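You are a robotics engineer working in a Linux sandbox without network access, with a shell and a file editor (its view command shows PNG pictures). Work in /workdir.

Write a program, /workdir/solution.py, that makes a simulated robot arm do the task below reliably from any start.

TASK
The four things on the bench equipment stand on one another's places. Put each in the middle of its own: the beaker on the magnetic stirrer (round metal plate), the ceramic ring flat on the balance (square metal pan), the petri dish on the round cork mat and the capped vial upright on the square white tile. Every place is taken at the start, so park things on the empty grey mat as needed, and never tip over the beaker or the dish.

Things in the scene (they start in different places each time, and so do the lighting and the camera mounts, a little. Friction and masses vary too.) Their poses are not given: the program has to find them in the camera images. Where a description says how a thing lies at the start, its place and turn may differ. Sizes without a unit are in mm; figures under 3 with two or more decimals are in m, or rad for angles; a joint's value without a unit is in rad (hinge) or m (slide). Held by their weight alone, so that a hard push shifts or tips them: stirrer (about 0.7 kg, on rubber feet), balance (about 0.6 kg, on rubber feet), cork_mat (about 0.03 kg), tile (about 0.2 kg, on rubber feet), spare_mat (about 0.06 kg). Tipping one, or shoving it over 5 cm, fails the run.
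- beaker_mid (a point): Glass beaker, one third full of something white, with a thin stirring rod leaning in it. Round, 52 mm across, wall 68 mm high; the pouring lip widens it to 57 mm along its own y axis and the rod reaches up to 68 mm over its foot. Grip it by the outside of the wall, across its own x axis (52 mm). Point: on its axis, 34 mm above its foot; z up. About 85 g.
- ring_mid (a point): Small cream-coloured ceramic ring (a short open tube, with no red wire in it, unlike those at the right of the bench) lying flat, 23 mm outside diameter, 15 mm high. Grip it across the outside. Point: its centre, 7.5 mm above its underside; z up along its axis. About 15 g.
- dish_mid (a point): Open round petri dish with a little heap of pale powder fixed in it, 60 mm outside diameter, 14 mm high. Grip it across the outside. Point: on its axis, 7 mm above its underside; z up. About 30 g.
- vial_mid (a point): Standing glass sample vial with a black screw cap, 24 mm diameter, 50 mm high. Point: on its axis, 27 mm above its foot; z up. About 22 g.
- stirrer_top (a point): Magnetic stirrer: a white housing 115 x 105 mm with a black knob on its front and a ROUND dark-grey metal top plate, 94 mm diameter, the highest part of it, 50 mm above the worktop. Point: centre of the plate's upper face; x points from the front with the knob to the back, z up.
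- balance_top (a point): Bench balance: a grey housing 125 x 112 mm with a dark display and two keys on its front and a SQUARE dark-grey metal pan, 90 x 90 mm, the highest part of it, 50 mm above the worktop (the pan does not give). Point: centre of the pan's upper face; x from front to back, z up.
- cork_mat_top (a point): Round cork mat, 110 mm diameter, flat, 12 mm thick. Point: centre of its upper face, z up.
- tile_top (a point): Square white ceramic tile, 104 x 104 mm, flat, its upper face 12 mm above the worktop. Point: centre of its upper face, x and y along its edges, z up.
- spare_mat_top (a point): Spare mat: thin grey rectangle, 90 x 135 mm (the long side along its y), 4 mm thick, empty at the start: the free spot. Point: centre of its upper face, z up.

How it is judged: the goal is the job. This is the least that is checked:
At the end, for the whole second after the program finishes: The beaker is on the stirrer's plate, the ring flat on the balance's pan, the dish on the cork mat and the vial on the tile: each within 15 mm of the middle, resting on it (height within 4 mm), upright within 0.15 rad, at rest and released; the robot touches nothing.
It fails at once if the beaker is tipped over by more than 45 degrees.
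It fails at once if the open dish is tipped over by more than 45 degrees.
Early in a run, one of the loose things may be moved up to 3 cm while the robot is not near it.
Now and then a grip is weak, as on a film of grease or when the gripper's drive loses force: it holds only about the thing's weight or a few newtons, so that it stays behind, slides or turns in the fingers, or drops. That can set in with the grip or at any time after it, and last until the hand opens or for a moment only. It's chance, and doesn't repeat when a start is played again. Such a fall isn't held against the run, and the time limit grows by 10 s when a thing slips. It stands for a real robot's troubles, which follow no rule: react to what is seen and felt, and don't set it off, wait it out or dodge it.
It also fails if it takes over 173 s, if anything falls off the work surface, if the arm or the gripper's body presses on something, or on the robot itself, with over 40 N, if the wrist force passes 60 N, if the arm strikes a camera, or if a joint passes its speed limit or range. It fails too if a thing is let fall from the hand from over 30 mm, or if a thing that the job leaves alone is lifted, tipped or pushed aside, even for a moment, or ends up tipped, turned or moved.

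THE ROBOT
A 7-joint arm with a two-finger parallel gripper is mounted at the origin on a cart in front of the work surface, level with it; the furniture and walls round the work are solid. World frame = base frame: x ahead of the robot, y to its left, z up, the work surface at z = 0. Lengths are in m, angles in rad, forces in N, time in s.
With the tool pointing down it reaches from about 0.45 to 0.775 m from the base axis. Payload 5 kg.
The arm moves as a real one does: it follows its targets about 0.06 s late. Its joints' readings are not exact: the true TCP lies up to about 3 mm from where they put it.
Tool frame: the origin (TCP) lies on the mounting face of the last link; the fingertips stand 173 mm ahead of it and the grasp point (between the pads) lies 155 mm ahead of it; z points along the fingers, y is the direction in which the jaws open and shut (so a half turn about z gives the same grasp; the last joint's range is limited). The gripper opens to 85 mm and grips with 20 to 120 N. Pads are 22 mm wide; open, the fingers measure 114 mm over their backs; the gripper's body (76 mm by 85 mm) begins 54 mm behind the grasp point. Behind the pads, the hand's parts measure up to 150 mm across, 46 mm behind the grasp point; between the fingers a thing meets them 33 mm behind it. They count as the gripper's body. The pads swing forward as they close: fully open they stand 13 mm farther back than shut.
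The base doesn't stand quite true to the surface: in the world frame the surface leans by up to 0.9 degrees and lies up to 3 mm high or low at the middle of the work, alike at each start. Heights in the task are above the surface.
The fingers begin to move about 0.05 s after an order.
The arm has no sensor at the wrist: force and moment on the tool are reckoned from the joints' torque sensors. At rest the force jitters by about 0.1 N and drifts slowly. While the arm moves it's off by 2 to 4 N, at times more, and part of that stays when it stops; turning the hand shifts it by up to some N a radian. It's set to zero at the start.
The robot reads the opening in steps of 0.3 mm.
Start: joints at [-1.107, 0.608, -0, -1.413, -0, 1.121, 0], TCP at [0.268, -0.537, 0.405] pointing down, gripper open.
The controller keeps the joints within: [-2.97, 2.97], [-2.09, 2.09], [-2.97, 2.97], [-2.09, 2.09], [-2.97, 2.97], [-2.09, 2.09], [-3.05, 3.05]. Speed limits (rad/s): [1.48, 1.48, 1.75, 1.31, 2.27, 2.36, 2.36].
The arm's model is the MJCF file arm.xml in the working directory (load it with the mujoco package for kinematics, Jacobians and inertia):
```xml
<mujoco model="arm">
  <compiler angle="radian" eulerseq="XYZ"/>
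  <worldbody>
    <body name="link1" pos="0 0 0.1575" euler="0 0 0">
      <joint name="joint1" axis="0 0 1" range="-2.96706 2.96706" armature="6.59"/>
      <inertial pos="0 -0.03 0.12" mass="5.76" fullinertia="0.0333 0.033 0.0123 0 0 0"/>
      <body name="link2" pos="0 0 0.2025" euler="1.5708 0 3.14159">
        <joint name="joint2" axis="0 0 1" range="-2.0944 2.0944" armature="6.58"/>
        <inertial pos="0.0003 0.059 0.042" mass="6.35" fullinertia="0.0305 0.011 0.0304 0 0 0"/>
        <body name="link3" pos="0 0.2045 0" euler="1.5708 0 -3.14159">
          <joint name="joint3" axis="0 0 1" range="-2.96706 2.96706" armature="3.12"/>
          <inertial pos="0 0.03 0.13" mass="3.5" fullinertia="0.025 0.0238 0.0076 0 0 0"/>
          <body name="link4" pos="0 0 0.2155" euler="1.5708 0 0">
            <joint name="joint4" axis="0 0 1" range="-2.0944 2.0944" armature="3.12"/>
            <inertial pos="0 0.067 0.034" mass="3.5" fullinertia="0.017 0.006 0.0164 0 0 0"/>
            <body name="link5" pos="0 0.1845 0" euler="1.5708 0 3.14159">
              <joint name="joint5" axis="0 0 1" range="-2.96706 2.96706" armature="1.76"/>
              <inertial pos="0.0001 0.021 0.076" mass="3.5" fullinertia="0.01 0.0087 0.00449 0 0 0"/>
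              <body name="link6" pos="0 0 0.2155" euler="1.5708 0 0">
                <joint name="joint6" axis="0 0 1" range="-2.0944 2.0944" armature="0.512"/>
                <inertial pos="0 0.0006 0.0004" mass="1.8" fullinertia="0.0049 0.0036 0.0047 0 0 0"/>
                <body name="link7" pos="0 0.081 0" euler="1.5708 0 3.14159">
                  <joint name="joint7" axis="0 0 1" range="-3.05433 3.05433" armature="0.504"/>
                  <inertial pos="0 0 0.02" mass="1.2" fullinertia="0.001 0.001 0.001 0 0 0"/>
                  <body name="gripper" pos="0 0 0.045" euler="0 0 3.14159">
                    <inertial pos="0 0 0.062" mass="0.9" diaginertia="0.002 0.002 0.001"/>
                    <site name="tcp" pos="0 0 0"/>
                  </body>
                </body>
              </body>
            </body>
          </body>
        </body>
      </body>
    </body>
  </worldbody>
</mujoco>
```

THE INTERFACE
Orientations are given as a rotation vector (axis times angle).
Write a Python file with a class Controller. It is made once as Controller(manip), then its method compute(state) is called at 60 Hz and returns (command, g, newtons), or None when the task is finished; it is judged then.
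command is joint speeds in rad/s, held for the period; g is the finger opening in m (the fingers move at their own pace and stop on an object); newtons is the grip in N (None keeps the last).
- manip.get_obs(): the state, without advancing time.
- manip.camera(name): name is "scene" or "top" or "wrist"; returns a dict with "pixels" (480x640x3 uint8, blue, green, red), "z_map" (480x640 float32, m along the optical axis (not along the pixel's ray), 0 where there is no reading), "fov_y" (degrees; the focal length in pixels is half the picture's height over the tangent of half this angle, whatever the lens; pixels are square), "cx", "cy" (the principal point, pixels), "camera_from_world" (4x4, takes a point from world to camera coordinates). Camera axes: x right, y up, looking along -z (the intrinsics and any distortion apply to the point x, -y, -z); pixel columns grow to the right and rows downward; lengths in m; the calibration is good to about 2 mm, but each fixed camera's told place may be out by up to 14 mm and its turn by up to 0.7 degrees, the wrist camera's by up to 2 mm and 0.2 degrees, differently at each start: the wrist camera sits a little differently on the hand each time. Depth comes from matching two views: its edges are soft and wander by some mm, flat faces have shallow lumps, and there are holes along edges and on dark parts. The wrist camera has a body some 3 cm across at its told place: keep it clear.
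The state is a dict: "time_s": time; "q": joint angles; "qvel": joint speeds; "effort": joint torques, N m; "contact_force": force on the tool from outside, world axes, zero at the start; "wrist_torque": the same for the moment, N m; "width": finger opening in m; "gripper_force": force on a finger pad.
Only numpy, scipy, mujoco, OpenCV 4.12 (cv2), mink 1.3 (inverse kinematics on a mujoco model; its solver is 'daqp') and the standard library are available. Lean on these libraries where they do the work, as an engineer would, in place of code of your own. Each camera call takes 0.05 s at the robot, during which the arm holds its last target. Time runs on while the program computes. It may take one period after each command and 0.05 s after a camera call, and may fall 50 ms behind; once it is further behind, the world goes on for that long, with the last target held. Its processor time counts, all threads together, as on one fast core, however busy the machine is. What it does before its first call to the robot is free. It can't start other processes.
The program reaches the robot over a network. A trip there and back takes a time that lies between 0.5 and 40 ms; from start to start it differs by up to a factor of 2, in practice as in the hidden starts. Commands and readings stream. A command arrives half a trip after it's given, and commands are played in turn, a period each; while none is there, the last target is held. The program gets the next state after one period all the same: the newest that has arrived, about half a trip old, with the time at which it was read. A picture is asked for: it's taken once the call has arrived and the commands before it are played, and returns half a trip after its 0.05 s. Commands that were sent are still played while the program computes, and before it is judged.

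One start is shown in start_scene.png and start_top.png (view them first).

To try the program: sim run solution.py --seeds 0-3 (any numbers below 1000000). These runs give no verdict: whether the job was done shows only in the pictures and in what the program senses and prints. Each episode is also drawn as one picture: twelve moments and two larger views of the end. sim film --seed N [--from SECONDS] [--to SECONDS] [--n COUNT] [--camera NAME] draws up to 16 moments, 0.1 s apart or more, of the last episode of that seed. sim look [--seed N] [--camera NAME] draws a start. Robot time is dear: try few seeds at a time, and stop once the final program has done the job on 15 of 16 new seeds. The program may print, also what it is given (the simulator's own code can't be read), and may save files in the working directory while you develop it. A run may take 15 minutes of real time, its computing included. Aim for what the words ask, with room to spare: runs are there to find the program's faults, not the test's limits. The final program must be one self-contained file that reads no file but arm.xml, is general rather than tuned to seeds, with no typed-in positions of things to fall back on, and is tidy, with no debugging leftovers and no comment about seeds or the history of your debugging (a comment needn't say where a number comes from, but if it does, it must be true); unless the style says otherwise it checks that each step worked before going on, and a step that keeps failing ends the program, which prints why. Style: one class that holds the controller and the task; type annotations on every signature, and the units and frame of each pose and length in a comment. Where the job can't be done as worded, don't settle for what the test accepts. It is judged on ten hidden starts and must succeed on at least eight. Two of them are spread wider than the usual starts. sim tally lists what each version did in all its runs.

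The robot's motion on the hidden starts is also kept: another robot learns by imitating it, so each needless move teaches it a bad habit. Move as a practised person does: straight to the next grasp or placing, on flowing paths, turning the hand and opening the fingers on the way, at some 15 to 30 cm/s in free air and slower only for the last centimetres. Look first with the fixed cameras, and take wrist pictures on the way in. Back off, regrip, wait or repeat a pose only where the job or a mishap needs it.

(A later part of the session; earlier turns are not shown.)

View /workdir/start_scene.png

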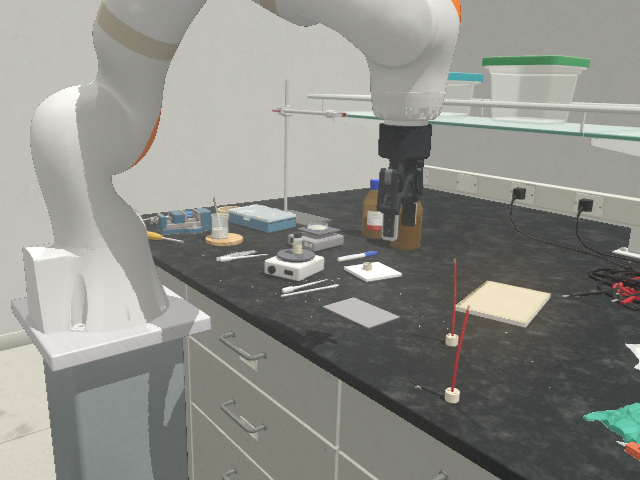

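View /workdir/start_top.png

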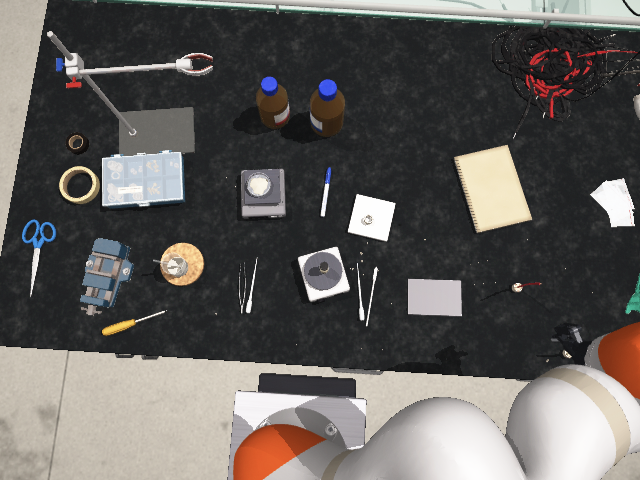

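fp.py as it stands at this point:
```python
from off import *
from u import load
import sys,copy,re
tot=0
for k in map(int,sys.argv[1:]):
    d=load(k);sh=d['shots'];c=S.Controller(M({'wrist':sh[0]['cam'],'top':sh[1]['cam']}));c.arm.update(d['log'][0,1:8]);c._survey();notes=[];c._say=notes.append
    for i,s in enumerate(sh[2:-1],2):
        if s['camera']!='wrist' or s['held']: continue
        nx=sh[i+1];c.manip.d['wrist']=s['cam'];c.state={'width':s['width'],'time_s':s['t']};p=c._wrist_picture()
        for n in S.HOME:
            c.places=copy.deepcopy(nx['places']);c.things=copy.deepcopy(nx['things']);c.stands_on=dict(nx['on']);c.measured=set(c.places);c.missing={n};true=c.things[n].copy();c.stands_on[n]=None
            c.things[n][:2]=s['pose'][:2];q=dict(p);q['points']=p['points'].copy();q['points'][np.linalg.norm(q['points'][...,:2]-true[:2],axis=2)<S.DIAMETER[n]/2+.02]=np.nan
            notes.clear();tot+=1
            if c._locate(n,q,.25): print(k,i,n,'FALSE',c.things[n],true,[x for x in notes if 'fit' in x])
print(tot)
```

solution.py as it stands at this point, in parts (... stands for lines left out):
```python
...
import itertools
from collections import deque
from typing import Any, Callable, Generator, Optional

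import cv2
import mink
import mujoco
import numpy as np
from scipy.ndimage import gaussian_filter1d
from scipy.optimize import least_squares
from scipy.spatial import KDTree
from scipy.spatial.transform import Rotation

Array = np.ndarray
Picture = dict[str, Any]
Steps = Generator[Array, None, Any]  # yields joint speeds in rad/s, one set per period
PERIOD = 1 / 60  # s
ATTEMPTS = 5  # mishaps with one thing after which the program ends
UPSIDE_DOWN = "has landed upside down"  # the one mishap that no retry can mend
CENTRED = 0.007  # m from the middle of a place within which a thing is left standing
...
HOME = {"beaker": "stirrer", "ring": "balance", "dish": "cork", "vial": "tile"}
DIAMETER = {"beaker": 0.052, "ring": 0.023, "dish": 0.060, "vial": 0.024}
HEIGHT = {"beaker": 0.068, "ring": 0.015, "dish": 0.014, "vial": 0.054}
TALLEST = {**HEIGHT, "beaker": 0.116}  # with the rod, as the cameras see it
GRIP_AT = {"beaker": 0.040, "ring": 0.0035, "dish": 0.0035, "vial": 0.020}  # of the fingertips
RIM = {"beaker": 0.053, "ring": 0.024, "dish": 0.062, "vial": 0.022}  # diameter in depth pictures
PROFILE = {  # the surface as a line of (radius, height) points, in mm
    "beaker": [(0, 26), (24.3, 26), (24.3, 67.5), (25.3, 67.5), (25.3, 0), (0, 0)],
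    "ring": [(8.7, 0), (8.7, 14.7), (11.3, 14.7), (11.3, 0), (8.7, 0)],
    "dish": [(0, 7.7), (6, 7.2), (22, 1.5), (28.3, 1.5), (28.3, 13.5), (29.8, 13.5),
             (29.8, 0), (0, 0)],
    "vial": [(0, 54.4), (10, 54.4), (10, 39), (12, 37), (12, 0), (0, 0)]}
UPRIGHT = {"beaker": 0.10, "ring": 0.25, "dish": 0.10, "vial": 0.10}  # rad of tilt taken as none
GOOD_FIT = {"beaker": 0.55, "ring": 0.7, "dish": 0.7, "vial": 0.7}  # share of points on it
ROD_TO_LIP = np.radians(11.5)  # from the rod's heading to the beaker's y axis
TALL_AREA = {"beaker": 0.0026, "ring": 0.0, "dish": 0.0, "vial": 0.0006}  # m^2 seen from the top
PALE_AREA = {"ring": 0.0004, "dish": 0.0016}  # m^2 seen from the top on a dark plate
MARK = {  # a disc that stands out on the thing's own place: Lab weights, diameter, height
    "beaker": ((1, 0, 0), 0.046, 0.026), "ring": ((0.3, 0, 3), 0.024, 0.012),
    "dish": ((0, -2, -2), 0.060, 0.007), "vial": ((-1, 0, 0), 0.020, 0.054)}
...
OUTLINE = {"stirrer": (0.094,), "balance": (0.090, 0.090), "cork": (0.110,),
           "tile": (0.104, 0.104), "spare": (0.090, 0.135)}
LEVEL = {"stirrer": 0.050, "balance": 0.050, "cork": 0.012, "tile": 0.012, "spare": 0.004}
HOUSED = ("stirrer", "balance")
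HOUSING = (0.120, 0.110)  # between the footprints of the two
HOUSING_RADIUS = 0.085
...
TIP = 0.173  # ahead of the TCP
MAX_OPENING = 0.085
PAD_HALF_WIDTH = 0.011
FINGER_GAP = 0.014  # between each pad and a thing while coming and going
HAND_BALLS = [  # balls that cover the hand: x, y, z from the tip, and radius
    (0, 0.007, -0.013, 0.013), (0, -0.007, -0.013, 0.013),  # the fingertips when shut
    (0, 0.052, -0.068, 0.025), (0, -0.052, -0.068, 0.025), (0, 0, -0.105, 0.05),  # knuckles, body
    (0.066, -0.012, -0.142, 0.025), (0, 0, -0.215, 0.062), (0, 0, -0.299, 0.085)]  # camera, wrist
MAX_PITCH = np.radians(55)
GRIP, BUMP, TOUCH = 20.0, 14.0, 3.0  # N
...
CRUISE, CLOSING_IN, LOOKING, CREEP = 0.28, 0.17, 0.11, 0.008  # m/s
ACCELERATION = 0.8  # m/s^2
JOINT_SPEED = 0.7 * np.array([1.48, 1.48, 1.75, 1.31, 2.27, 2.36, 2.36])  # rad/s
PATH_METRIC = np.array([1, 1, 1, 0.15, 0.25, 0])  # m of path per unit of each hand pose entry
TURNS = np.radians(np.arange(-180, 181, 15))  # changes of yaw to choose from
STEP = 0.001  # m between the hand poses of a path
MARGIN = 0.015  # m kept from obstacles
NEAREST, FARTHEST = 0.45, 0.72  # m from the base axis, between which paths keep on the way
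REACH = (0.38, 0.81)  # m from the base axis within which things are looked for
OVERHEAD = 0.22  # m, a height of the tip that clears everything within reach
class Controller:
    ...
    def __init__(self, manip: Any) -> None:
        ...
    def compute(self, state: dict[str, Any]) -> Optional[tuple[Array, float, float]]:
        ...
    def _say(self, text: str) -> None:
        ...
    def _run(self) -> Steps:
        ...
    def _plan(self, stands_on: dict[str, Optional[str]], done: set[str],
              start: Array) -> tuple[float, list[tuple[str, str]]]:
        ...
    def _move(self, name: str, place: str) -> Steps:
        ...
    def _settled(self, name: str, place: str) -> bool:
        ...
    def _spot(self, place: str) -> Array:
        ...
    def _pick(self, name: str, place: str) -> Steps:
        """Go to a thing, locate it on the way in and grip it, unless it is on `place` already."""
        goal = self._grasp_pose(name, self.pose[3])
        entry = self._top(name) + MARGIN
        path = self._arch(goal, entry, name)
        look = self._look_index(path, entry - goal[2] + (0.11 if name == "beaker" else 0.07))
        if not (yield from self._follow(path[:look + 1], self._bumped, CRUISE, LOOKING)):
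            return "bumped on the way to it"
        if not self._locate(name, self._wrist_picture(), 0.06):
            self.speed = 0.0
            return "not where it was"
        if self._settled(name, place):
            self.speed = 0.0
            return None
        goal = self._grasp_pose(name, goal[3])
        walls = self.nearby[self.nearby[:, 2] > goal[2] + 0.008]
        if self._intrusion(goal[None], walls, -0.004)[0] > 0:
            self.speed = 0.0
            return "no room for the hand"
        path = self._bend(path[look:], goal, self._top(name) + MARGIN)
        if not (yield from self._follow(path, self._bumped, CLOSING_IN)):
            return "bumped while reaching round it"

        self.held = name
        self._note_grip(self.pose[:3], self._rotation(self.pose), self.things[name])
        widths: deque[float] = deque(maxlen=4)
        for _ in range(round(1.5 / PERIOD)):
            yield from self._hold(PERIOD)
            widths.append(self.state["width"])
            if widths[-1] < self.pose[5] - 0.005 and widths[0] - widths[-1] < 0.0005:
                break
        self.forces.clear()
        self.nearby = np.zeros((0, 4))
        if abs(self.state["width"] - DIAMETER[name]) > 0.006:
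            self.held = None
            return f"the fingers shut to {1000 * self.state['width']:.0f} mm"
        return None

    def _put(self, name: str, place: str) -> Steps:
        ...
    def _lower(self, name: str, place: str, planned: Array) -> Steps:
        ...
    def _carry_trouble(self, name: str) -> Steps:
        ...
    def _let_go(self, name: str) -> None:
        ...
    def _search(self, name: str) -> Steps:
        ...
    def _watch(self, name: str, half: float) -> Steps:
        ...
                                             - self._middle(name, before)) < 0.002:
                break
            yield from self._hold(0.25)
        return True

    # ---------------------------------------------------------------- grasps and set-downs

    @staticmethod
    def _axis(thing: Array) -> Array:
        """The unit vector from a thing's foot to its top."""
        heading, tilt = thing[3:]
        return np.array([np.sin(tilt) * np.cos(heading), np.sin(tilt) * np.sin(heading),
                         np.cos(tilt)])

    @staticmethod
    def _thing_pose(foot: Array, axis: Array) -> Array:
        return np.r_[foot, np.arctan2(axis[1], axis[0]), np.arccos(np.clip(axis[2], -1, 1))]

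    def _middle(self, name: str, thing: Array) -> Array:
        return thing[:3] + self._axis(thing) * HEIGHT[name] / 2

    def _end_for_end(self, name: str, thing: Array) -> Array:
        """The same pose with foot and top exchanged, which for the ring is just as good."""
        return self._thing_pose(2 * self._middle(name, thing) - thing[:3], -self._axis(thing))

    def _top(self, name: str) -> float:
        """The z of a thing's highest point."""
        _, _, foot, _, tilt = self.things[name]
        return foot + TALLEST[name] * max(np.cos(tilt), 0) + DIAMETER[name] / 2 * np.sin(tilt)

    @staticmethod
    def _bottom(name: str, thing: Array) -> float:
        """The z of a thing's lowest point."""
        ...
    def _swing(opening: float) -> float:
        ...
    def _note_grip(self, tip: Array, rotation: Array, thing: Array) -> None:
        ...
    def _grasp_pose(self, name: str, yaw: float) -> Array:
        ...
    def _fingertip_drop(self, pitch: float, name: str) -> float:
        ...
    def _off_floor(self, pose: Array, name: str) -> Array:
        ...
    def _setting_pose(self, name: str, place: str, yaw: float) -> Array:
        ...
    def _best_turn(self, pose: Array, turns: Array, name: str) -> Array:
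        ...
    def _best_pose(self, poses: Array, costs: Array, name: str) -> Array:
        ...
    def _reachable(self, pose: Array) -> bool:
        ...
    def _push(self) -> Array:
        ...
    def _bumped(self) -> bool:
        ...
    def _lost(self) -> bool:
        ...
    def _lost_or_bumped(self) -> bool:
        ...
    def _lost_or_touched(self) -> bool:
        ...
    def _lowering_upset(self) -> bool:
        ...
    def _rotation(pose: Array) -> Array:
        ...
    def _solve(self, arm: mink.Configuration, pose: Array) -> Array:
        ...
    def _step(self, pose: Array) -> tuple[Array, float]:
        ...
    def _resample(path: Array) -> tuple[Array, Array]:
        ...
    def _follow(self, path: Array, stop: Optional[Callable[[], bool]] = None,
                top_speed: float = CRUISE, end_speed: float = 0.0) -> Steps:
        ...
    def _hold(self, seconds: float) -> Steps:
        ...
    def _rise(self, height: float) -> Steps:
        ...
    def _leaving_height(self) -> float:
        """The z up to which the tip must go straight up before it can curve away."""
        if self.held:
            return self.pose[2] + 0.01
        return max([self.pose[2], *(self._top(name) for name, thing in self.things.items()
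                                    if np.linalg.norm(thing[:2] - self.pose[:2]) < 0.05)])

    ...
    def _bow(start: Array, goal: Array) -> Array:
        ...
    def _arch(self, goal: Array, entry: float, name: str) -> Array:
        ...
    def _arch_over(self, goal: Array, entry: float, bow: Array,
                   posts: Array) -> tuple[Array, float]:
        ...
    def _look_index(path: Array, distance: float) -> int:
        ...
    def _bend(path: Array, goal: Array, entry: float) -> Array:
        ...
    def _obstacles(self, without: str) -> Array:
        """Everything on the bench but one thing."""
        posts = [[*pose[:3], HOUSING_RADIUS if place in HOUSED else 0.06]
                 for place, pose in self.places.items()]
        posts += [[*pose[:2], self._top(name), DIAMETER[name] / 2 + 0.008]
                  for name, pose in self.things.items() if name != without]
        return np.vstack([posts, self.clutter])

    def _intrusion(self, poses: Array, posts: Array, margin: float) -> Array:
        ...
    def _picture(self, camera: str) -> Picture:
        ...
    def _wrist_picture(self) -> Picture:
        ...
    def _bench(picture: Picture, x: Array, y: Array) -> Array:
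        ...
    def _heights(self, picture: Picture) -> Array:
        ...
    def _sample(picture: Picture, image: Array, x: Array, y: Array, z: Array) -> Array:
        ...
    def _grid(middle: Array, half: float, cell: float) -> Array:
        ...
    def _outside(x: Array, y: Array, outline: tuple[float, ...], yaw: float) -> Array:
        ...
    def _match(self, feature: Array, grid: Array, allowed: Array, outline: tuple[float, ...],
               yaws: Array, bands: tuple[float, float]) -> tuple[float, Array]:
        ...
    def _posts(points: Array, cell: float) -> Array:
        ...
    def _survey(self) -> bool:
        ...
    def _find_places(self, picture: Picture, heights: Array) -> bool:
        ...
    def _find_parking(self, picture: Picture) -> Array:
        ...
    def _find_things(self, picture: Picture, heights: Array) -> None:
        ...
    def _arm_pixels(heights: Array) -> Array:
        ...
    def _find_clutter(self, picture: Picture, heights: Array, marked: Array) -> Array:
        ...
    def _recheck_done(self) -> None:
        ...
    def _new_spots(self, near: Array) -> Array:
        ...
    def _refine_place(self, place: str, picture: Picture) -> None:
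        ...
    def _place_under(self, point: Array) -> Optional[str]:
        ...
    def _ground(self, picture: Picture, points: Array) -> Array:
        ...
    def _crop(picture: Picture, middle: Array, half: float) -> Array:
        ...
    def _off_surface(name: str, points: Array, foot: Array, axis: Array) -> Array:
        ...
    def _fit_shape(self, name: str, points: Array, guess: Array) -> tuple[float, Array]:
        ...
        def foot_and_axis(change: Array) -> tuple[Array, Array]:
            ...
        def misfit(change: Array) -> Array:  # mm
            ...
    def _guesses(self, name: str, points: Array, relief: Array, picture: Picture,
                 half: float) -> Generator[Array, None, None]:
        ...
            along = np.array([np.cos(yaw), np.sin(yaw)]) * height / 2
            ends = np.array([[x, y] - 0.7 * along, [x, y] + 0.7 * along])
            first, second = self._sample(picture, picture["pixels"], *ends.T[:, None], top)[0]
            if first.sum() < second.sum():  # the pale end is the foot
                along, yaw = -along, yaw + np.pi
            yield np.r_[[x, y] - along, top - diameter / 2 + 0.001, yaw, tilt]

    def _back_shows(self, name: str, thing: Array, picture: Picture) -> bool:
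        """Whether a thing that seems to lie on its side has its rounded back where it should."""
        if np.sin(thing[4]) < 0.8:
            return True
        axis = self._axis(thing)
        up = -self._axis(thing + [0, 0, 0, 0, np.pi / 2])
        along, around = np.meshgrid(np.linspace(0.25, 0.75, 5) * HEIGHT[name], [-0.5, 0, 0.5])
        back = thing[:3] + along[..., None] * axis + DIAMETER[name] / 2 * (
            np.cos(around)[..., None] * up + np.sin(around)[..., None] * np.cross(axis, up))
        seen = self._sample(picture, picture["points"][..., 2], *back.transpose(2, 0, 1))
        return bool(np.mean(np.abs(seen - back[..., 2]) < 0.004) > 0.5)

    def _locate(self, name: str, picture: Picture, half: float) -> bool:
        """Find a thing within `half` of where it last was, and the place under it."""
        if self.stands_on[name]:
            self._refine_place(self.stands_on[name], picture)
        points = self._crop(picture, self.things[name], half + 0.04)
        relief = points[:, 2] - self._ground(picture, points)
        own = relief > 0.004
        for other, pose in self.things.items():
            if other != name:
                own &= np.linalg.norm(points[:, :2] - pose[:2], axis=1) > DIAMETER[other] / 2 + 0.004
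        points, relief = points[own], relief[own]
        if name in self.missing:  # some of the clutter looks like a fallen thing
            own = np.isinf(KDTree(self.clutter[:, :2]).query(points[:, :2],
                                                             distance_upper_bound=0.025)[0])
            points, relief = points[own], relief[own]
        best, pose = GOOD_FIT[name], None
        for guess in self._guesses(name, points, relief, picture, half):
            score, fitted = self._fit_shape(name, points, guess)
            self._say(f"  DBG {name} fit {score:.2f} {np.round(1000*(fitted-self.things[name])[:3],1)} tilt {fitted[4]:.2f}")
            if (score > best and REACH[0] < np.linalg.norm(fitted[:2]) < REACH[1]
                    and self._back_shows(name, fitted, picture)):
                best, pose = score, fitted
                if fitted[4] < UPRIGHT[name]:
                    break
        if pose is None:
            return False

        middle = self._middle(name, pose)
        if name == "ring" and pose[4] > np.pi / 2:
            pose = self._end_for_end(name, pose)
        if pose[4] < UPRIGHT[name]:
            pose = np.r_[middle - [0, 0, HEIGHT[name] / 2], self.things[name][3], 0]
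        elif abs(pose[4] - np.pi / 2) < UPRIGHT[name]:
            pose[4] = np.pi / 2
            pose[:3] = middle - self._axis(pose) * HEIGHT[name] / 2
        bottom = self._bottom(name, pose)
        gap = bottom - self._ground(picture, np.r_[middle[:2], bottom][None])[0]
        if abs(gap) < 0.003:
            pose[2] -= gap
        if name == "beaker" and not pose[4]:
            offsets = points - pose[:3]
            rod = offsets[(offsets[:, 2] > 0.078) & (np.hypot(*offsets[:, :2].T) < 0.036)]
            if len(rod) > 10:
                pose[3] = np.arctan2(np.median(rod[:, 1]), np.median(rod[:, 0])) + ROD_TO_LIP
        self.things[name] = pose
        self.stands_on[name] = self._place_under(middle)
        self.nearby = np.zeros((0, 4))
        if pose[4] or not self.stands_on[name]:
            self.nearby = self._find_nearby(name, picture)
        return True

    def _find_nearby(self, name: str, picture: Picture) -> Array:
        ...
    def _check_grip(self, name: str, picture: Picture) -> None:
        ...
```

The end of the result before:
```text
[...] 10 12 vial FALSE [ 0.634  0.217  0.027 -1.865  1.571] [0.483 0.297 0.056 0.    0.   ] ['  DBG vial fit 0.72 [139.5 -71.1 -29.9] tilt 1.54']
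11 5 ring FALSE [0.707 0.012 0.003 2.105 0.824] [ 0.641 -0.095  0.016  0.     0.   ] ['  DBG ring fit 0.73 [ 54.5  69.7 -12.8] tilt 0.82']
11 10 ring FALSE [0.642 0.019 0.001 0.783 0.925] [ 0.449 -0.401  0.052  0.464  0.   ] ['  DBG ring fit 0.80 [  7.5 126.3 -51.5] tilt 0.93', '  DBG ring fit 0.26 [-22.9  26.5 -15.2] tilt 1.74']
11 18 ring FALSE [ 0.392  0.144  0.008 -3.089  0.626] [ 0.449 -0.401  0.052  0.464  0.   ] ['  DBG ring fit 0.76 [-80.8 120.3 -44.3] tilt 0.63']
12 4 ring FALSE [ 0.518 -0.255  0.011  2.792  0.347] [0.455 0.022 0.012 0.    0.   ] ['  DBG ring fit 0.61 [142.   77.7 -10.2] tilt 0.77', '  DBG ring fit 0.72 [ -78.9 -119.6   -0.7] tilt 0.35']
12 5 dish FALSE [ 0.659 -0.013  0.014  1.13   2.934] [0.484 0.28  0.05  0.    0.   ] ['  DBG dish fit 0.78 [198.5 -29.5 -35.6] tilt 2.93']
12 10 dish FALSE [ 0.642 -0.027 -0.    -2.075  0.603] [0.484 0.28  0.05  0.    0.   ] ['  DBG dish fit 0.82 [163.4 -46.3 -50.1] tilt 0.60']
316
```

```bash
cd /workdir; python - <<'E'
s=open('solution.py').read()
a=s.index("    def _back_shows");b=s.index("    def _locate(self")
s=s[:a]+'''    def _shows(self, name: str, thing: Array, picture: Picture) -> bool:
        """Whether the whole of a thing is in a picture: its surface seen, and not seen through."""
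        corners = np.array(PROFILE[name]) / 1000
        marks = np.r_[0, np.cumsum(np.linalg.norm(np.diff(corners, axis=0), axis=1))]
        radius, height = (np.interp(np.linspace(0, marks[-1], 30), marks, row) for row in corners.T)
        angles = np.linspace(0, 2 * np.pi, 24, endpoint=False)
        axis = self._axis(thing)
        spokes = np.column_stack([np.cos(angles), np.sin(angles)]) @ np.linalg.svd(axis[None])[2][1:]
        surface = thing[:3] + height[:, None, None] * axis + radius[:, None, None] * spokes
        depth = -(surface @ picture["camera_from_world"][2, :3] + picture["camera_from_world"][2, 3])
        nearest = cv2.erode(np.where(picture["z_map"] > 0, picture["z_map"], np.float32(9)),
                            np.ones((3, 3)))
        behind = self._sample(picture, nearest, *surface.transpose(2, 0, 1)) - depth
        self.stat = (np.mean(np.abs(behind) < 0.003), np.mean((behind > 0.003) & (behind < 1)))
        self._say(f"  DBG shows {name} {np.round(self.stat,2)}")
        return True

'''+s[b:]
s=s.replace("self._back_shows(","self._shows(")
open('solution.py','w').write(s)
s=open('fp.py').read()
s=s.replace("print(k,i,n,'FALSE',c.things[n],true,[x for x in notes if 'fit' in x])","print(k,i,n,'FALSE',c.things[n],[x[6:] for x in notes if 'shows' in x])")
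s=s.replace("            notes.clear();tot+=1\n","""            notes.clear();tot+=1
            if np.linalg.norm(true[:2]-s['pose'][:2])<.2:
                if c._locate(n,p,.25) and np.linalg.norm(c.things[n][:3]-true[:3])<.02: TR.setdefault((n,c.things[n][4]>0),[]).append(c.stat)
                c.things[n]=true.copy();c.things[n][:2]=s['pose'][:2];c.stands_on[n]=None;notes.clear()
""").replace("tot=0","tot=0;TR={}")+"for n,v in TR.items(): v=np.array(v);print(n,len(v),np.sort(v[:,0])[:4],np.sort(v[:,1])[-4:],np.median(v,0))\n"
open('fp.py','w').write(s)
E
OMP_NUM_THREADS=1 python fp.py 6 7 8 9 10 11 12 13 14
```

```text
6 2 ring FALSE [ 0.456 -0.383  0.012  0.464  0.   ] ['shows ring [0.24 0.01]']
6 3 dish FALSE [ 0.749 -0.126  0.013  2.128  3.127] ['shows dish [0.28 0.59]']
6 4 dish FALSE [ 0.747 -0.132  0.002  1.17   2.675] ['shows dish [0.34 0.22]']
6 11 ring FALSE [ 0.498  0.001  0.009 -0.574  0.   ] ['shows ring [0.22 0.01]']
6 11 dish FALSE [ 0.76  -0.114  0.014  1.123  2.631] ['shows dish [0.18 0.55]']
6 12 dish FALSE [0.431 0.279 0.056 0.021 0.   ] ['shows dish [0.54 0.01]']
6 15 ring FALSE [0.47  0.069 0.023 0.04  1.571] ['shows ring [0.1  0.32]', 'shows ring [0.09 0.28]']
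6 16 ring FALSE [0.479 0.067 0.019 0.14  0.759] ['shows ring [0.13 0.08]']
6 19 ring FALSE [0.469 0.067 0.024 0.027 1.571] ['shows ring [0.09 0.32]']
7 4 ring FALSE [ 0.644 -0.08   0.008  1.013  0.641] ['shows ring [0.23 0.33]']
7 7 ring FALSE [ 0.47  -0.304  0.021  2.23   0.316] ['shows ring [0.18 0.06]']
7 12 dish FALSE [ 0.575 -0.025  0.014 -1.926  2.981] ['shows dish [0.4  0.44]']
8 2 ring FALSE [ 0.583 -0.431 -0.006  0.233  0.33 ] ['shows ring [0.21 0.  ]']
8 5 vial FALSE [ 0.691 -0.078  0.025  2.769  1.571] ['shows vial [0.32 0.02]']
8 7 ring FALSE [ 0.451 -0.27   0.02  -0.148  1.571] ['shows ring [0.1  0.26]']
8 8 ring FALSE [ 0.654 -0.    -0.003  1.57   0.649] ['shows ring [0.34 0.03]']
8 10 ring FALSE [ 0.664  0.018  0.01  -2.4    0.857] ['shows ring [0.1  0.27]']
8 10 vial FALSE [ 0.618 -0.152  0.024  1.279  1.571] ['shows vial [0.32 0.  ]']
8 14 vial FALSE [ 0.722 -0.184  0.024  2.868  1.571] ['shows vial [0.18 0.06]']
9 2 vial FALSE [ 0.498 -0.367  0.024  3.096  1.571] ['shows vial [0.18 0.03]']
9 7 vial FALSE [ 0.5   -0.366  0.025  3.119  1.571] ['shows vial [0.17 0.05]']
9 8 ring FALSE [0.65  0.013 0.001 0.388 0.636] ['shows ring [0.28 0.12]']
9 18 ring FALSE [0.4   0.146 0.007 3.1   0.628] ['shows ring [0.38 0.42]']
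10 5 ring FALSE [ 0.628 -0.006  0.012 -2.472  0.795] ['shows ring [0.31 0.61]']
10 10 vial FALSE [0.729 0.139 0.027 2.989 1.571] ['shows vial [0.15 0.07]']
10 12 vial FALSE [ 0.634  0.217  0.027 -1.865  1.571] ['shows vial [0.26 0.01]']
11 5 ring FALSE [0.707 0.012 0.003 2.105 0.824] ['shows ring [0.32 0.21]']
11 10 ring FALSE [0.642 0.019 0.001 0.783 0.925] ['shows ring [0.19 0.06]']
11 18 ring FALSE [ 0.392  0.144  0.008 -3.089  0.626] ['shows ring [0.35 0.43]']
12 4 ring FALSE [ 0.518 -0.255  0.011  2.792  0.347] ['shows ring [0.21 0.04]']
12 5 dish FALSE [ 0.659 -0.013  0.014  1.13   2.934] ['shows dish [0.28 0.4 ]']
12 10 dish FALSE [ 0.642 -0.027 -0.    -2.075  0.603] ['shows dish [0.32 0.19]']
14 8 vial FALSE [0.656 0.171 0.053 0.231 0.   ] ['shows vial [0.26 0.03]']
14 9 dish FALSE [ 0.507 -0.052  0.026  0.998  3.058] ['shows dish [0.15 0.73]']
14 9 vial FALSE [ 0.531 -0.057  0.017 -2.645  1.708] ['shows vial [0.28 0.26]']
14 10 dish FALSE [ 0.509 -0.055  0.029  1.801  2.864] ['shows dish [0.15 0.73]']
14 10 vial FALSE [ 0.531 -0.058  0.017 -2.672  1.721] ['shows vial [0.29 0.25]']
14 11 dish FALSE [ 0.507 -0.053  0.024  0.065  3.052] ['shows dish [0.14 0.63]']
14 13 ring FALSE [ 0.607 -0.036  0.026 -1.315  1.571] ['shows ring [0.28 0.16]']
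14 13 dish FALSE [ 0.622 -0.027  0.036  2.292  3.047] ['shows dish [0.16 0.48]']
14 13 vial FALSE [ 0.605 -0.03   0.026 -1.306  1.726] ['shows vial [0.15 0.21]']
14 14 dish FALSE [0.653 0.107 0.008 1.33  1.571] ['shows dish [0.28 0.05]']
14 14 vial FALSE [ 0.626  0.125  0.025 -0.301  1.571] ['shows vial [0.29 0.03]']
14 15 dish FALSE [0.655 0.106 0.008 1.375 1.571] ['shows dish [0.31 0.06]']
14 15 vial FALSE [0.676 0.112 0.025 2.925 1.571] ['shows vial [0.3  0.01]']
14 17 ring FALSE [ 0.66  -0.135  0.005  1.402  1.571] ['shows ring [0.21 0.12]']
448
('ring', np.True_) 6 [0.311 0.34  0.343 0.349] [0.019 0.024 0.028 0.029] [0.346 0.022]
('ring', np.False_) 23 [0.212 0.274 0.285 0.287] [0.025 0.029 0.029 0.035] [0.397 0.014]
('dish', np.False_) 39 [0.054 0.076 0.242 0.389] [0.461 0.463 0.465 0.472] [0.537 0.014]
('vial', np.False_) 30 [0.199 0.215 0.217 0.233] [0.044 0.046 0.046 0.049] [0.351 0.031]
('dish', np.True_) 1 [0.476] [0.017] [0.476 0.017]
('beaker', np.False_) 26 [0.144 0.168 0.168 0.207] [0.106 0.107 0.133 0.147] [0.272 0.056]
('vial', np.True_) 6 [0.376 0.378 0.411 0.415] [0.021 0.026 0.033 0.037] [0.413 0.024]
```

```bash
cd /workdir; python - <<'E'
s=open('solution.py').read()
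a=s.index("    def _shows");b=s.index("    def _locate(self")
s=s[:a]+'''    def _plausible(self, name: str, thing: Array, picture: Picture) -> bool:
        """Whether a fitted thing is in reach, sunk into nothing, and not seen through."""
        middle = self._middle(name, thing)
        over = self._crop(picture, middle, 0.25 * DIAMETER[name])[:, 2]
        if (not REACH[0] < np.linalg.norm(middle[:2]) < REACH[1] or len(over) < 10
                or np.median(over) > self._top(name, thing) + 0.003
                or self._bottom(name, thing) < self._bench(picture, *middle[:2]) - 0.004):
            return False
        corners = np.array(PROFILE[name]) / 1000
        marks = np.r_[0, np.cumsum(np.linalg.norm(np.diff(corners, axis=0), axis=1))]
        radius, height = (np.interp(np.linspace(0, marks[-1], 30), marks, row) for row in corners.T)
        axis = self._axis(thing)
        angles = np.radians(np.arange(0, 360, 15))
        spokes = np.column_stack([np.cos(angles), np.sin(angles)]) @ null_space([axis]).T
        surface = thing[:3] + height[:, None, None] * axis + radius[:, None, None] * spokes
        backwards = picture["camera_from_world"][2]
        nearest = cv2.erode(picture["z_map"], np.ones((3, 3)))  # 0 beside a hole
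        beyond = (self._sample(picture, nearest, *surface.transpose(2, 0, 1))
                  + surface @ backwards[:3] + backwards[3])
        return bool(np.mean(beyond > 0.003) < (0.25 if name == "beaker" else 0.1))

'''+s[b:]
s=s.replace('''            if (score > best and REACH[0] < np.linalg.norm(fitted[:2]) < REACH[1]
                    and self._shows(name, fitted, picture)):''','''            if score > best and self._plausible(name, fitted, picture):''')
s=s.replace("np.linalg.svd(axis[None])[2][1:]","null_space([axis]).T").replace("from scipy.ndimage","from scipy.linalg import null_space\nfrom scipy.ndimage")
s=s.replace('''    def _top(self, name: str) -> float:
        """The z of a thing's highest point."""
        _, _, foot, _, tilt = self.things[name]''','''    @staticmethod
    def _top(name: str, thing: Array) -> float:
        """The z of a thing's highest point."""
        _, _, foot, _, tilt = thing''')
s=s.replace("self._top(name) + MARGIN","self._top(name, self.things[name]) + MARGIN").replace("self._top(name) for name, thing in","self._top(name, thing) for name, thing in").replace("self._top(name), DIAMETER","self._top(name, pose), DIAMETER")
open('solution.py','w').write(s)
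s=open('fp.py').read()
s=s.replace("TR.setdefault((n,c.things[n][4]>0),[]).append(c.stat)","TR.setdefault((n,c.things[n][4]>0),[]).append((1,1))\n                elif np.linalg.norm(true[:2]-s['pose'][:2])<.08: print('miss',k,i,n,true,[x for x in notes if 'fit' in x])").replace("'shows'","'fit'")
open('fp.py','w').write(s)
E
grep -n "_top(" solution.py; OMP_NUM_THREADS=1 python fp.py 6 7 8 9 10 11 12 13 14
```

```text
221:        entry = self._top(name, self.things[name]) + MARGIN
237:        path = self._bend(path[look:], goal, self._top(name, self.things[name]) + MARGIN)
376:    def _top(name: str, thing: Array) -> float:
595:        return max([self.pose[2], *(self._top(name, thing) for name, thing in self.things.items()
677:        posts += [[*pose[:2], self._top(name, pose), DIAMETER[name] / 2 + 0.008]
1088:                or np.median(over) > self._top(name, thing) + 0.003
6 2 ring FALSE [ 0.456 -0.383  0.012  0.464  0.   ] ['ring fit 0.89 [ 14.1  26.9 -45. ] tilt 0.03']
6 11 ring FALSE [ 0.498  0.001  0.009 -0.574  0.   ] ['ring fit 0.56 [130.5 -26.6  -6.9] tilt 0.37', 'ring fit 0.71 [-145.9   99.7    4.4] tilt 0.02']
6 12 dish FALSE [0.431 0.279 0.056 0.021 0.   ] ['dish fit 0.92 [  5.7   9.4 -68.3] tilt 0.02']
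6 16 ring FALSE [0.479 0.067 0.019 0.14  0.759] ['ring fit 0.77 [ 18.  -63.2  14.6] tilt 0.76', 'ring fit 0.73 [ 24.  -62.   19.7] tilt 1.71']
8 5 vial FALSE [ 0.691 -0.078  0.025  2.769  1.571] ['vial fit 0.71 [ 157.4 -181.7  -25.7] tilt 1.55']
8 10 vial FALSE [ 0.618 -0.152  0.024  1.279  1.571] ['vial fit 0.71 [  59.7 -144.8    8.1] tilt 1.54']
8 14 vial FALSE [ 0.722 -0.184  0.024  2.868  1.571] ['vial fit 0.80 [ 32.  -57.8   7.9] tilt 1.53']
9 2 vial FALSE [ 0.498 -0.367  0.024  3.096  1.571] ['vial fit 0.71 [ 43.3 -24.4 -28.5] tilt 1.53']
10 12 vial FALSE [ 0.634  0.217  0.027 -1.865  1.571] ['vial fit 0.72 [139.5 -71.1 -29.9] tilt 1.54']
12 4 ring FALSE [ 0.518 -0.255  0.011  2.792  0.347] ['ring fit 0.61 [142.   77.7 -10.2] tilt 0.77', 'ring fit 0.72 [ -78.9 -119.6   -0.7] tilt 0.35']
14 8 vial FALSE [0.656 0.171 0.053 0.231 0.   ] ['vial fit 0.93 [21.6 12.7 -1.5] tilt 0.02']
14 14 vial FALSE [ 0.626  0.125  0.025 -0.301  1.571] ['vial fit 0.74 [ 22.7 153.9  -1. ] tilt 1.57']
14 15 vial FALSE [0.676 0.112 0.025 2.925 1.571] ['vial fit 0.75 [ 73.1 140.8  -2.1] tilt 1.52']
448
('ring', np.True_) 6 [1 1 1 1] [1 1 1 1] [1. 1.]
('ring', np.False_) 23 [1 1 1 1] [1 1 1 1] [1. 1.]
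('dish', np.True_) 8 [1 1 1 1] [1 1 1 1] [1. 1.]
('vial', np.False_) 28 [1 1 1 1] [1 1 1 1] [1. 1.]
('beaker', np.False_) 26 [1 1 1 1] [1 1 1 1] [1. 1.]
('dish', np.False_) 32 [1 1 1 1] [1 1 1 1] [1. 1.]
('vial', np.True_) 6 [1 1 1 1] [1 1 1 1] [1. 1.]
```

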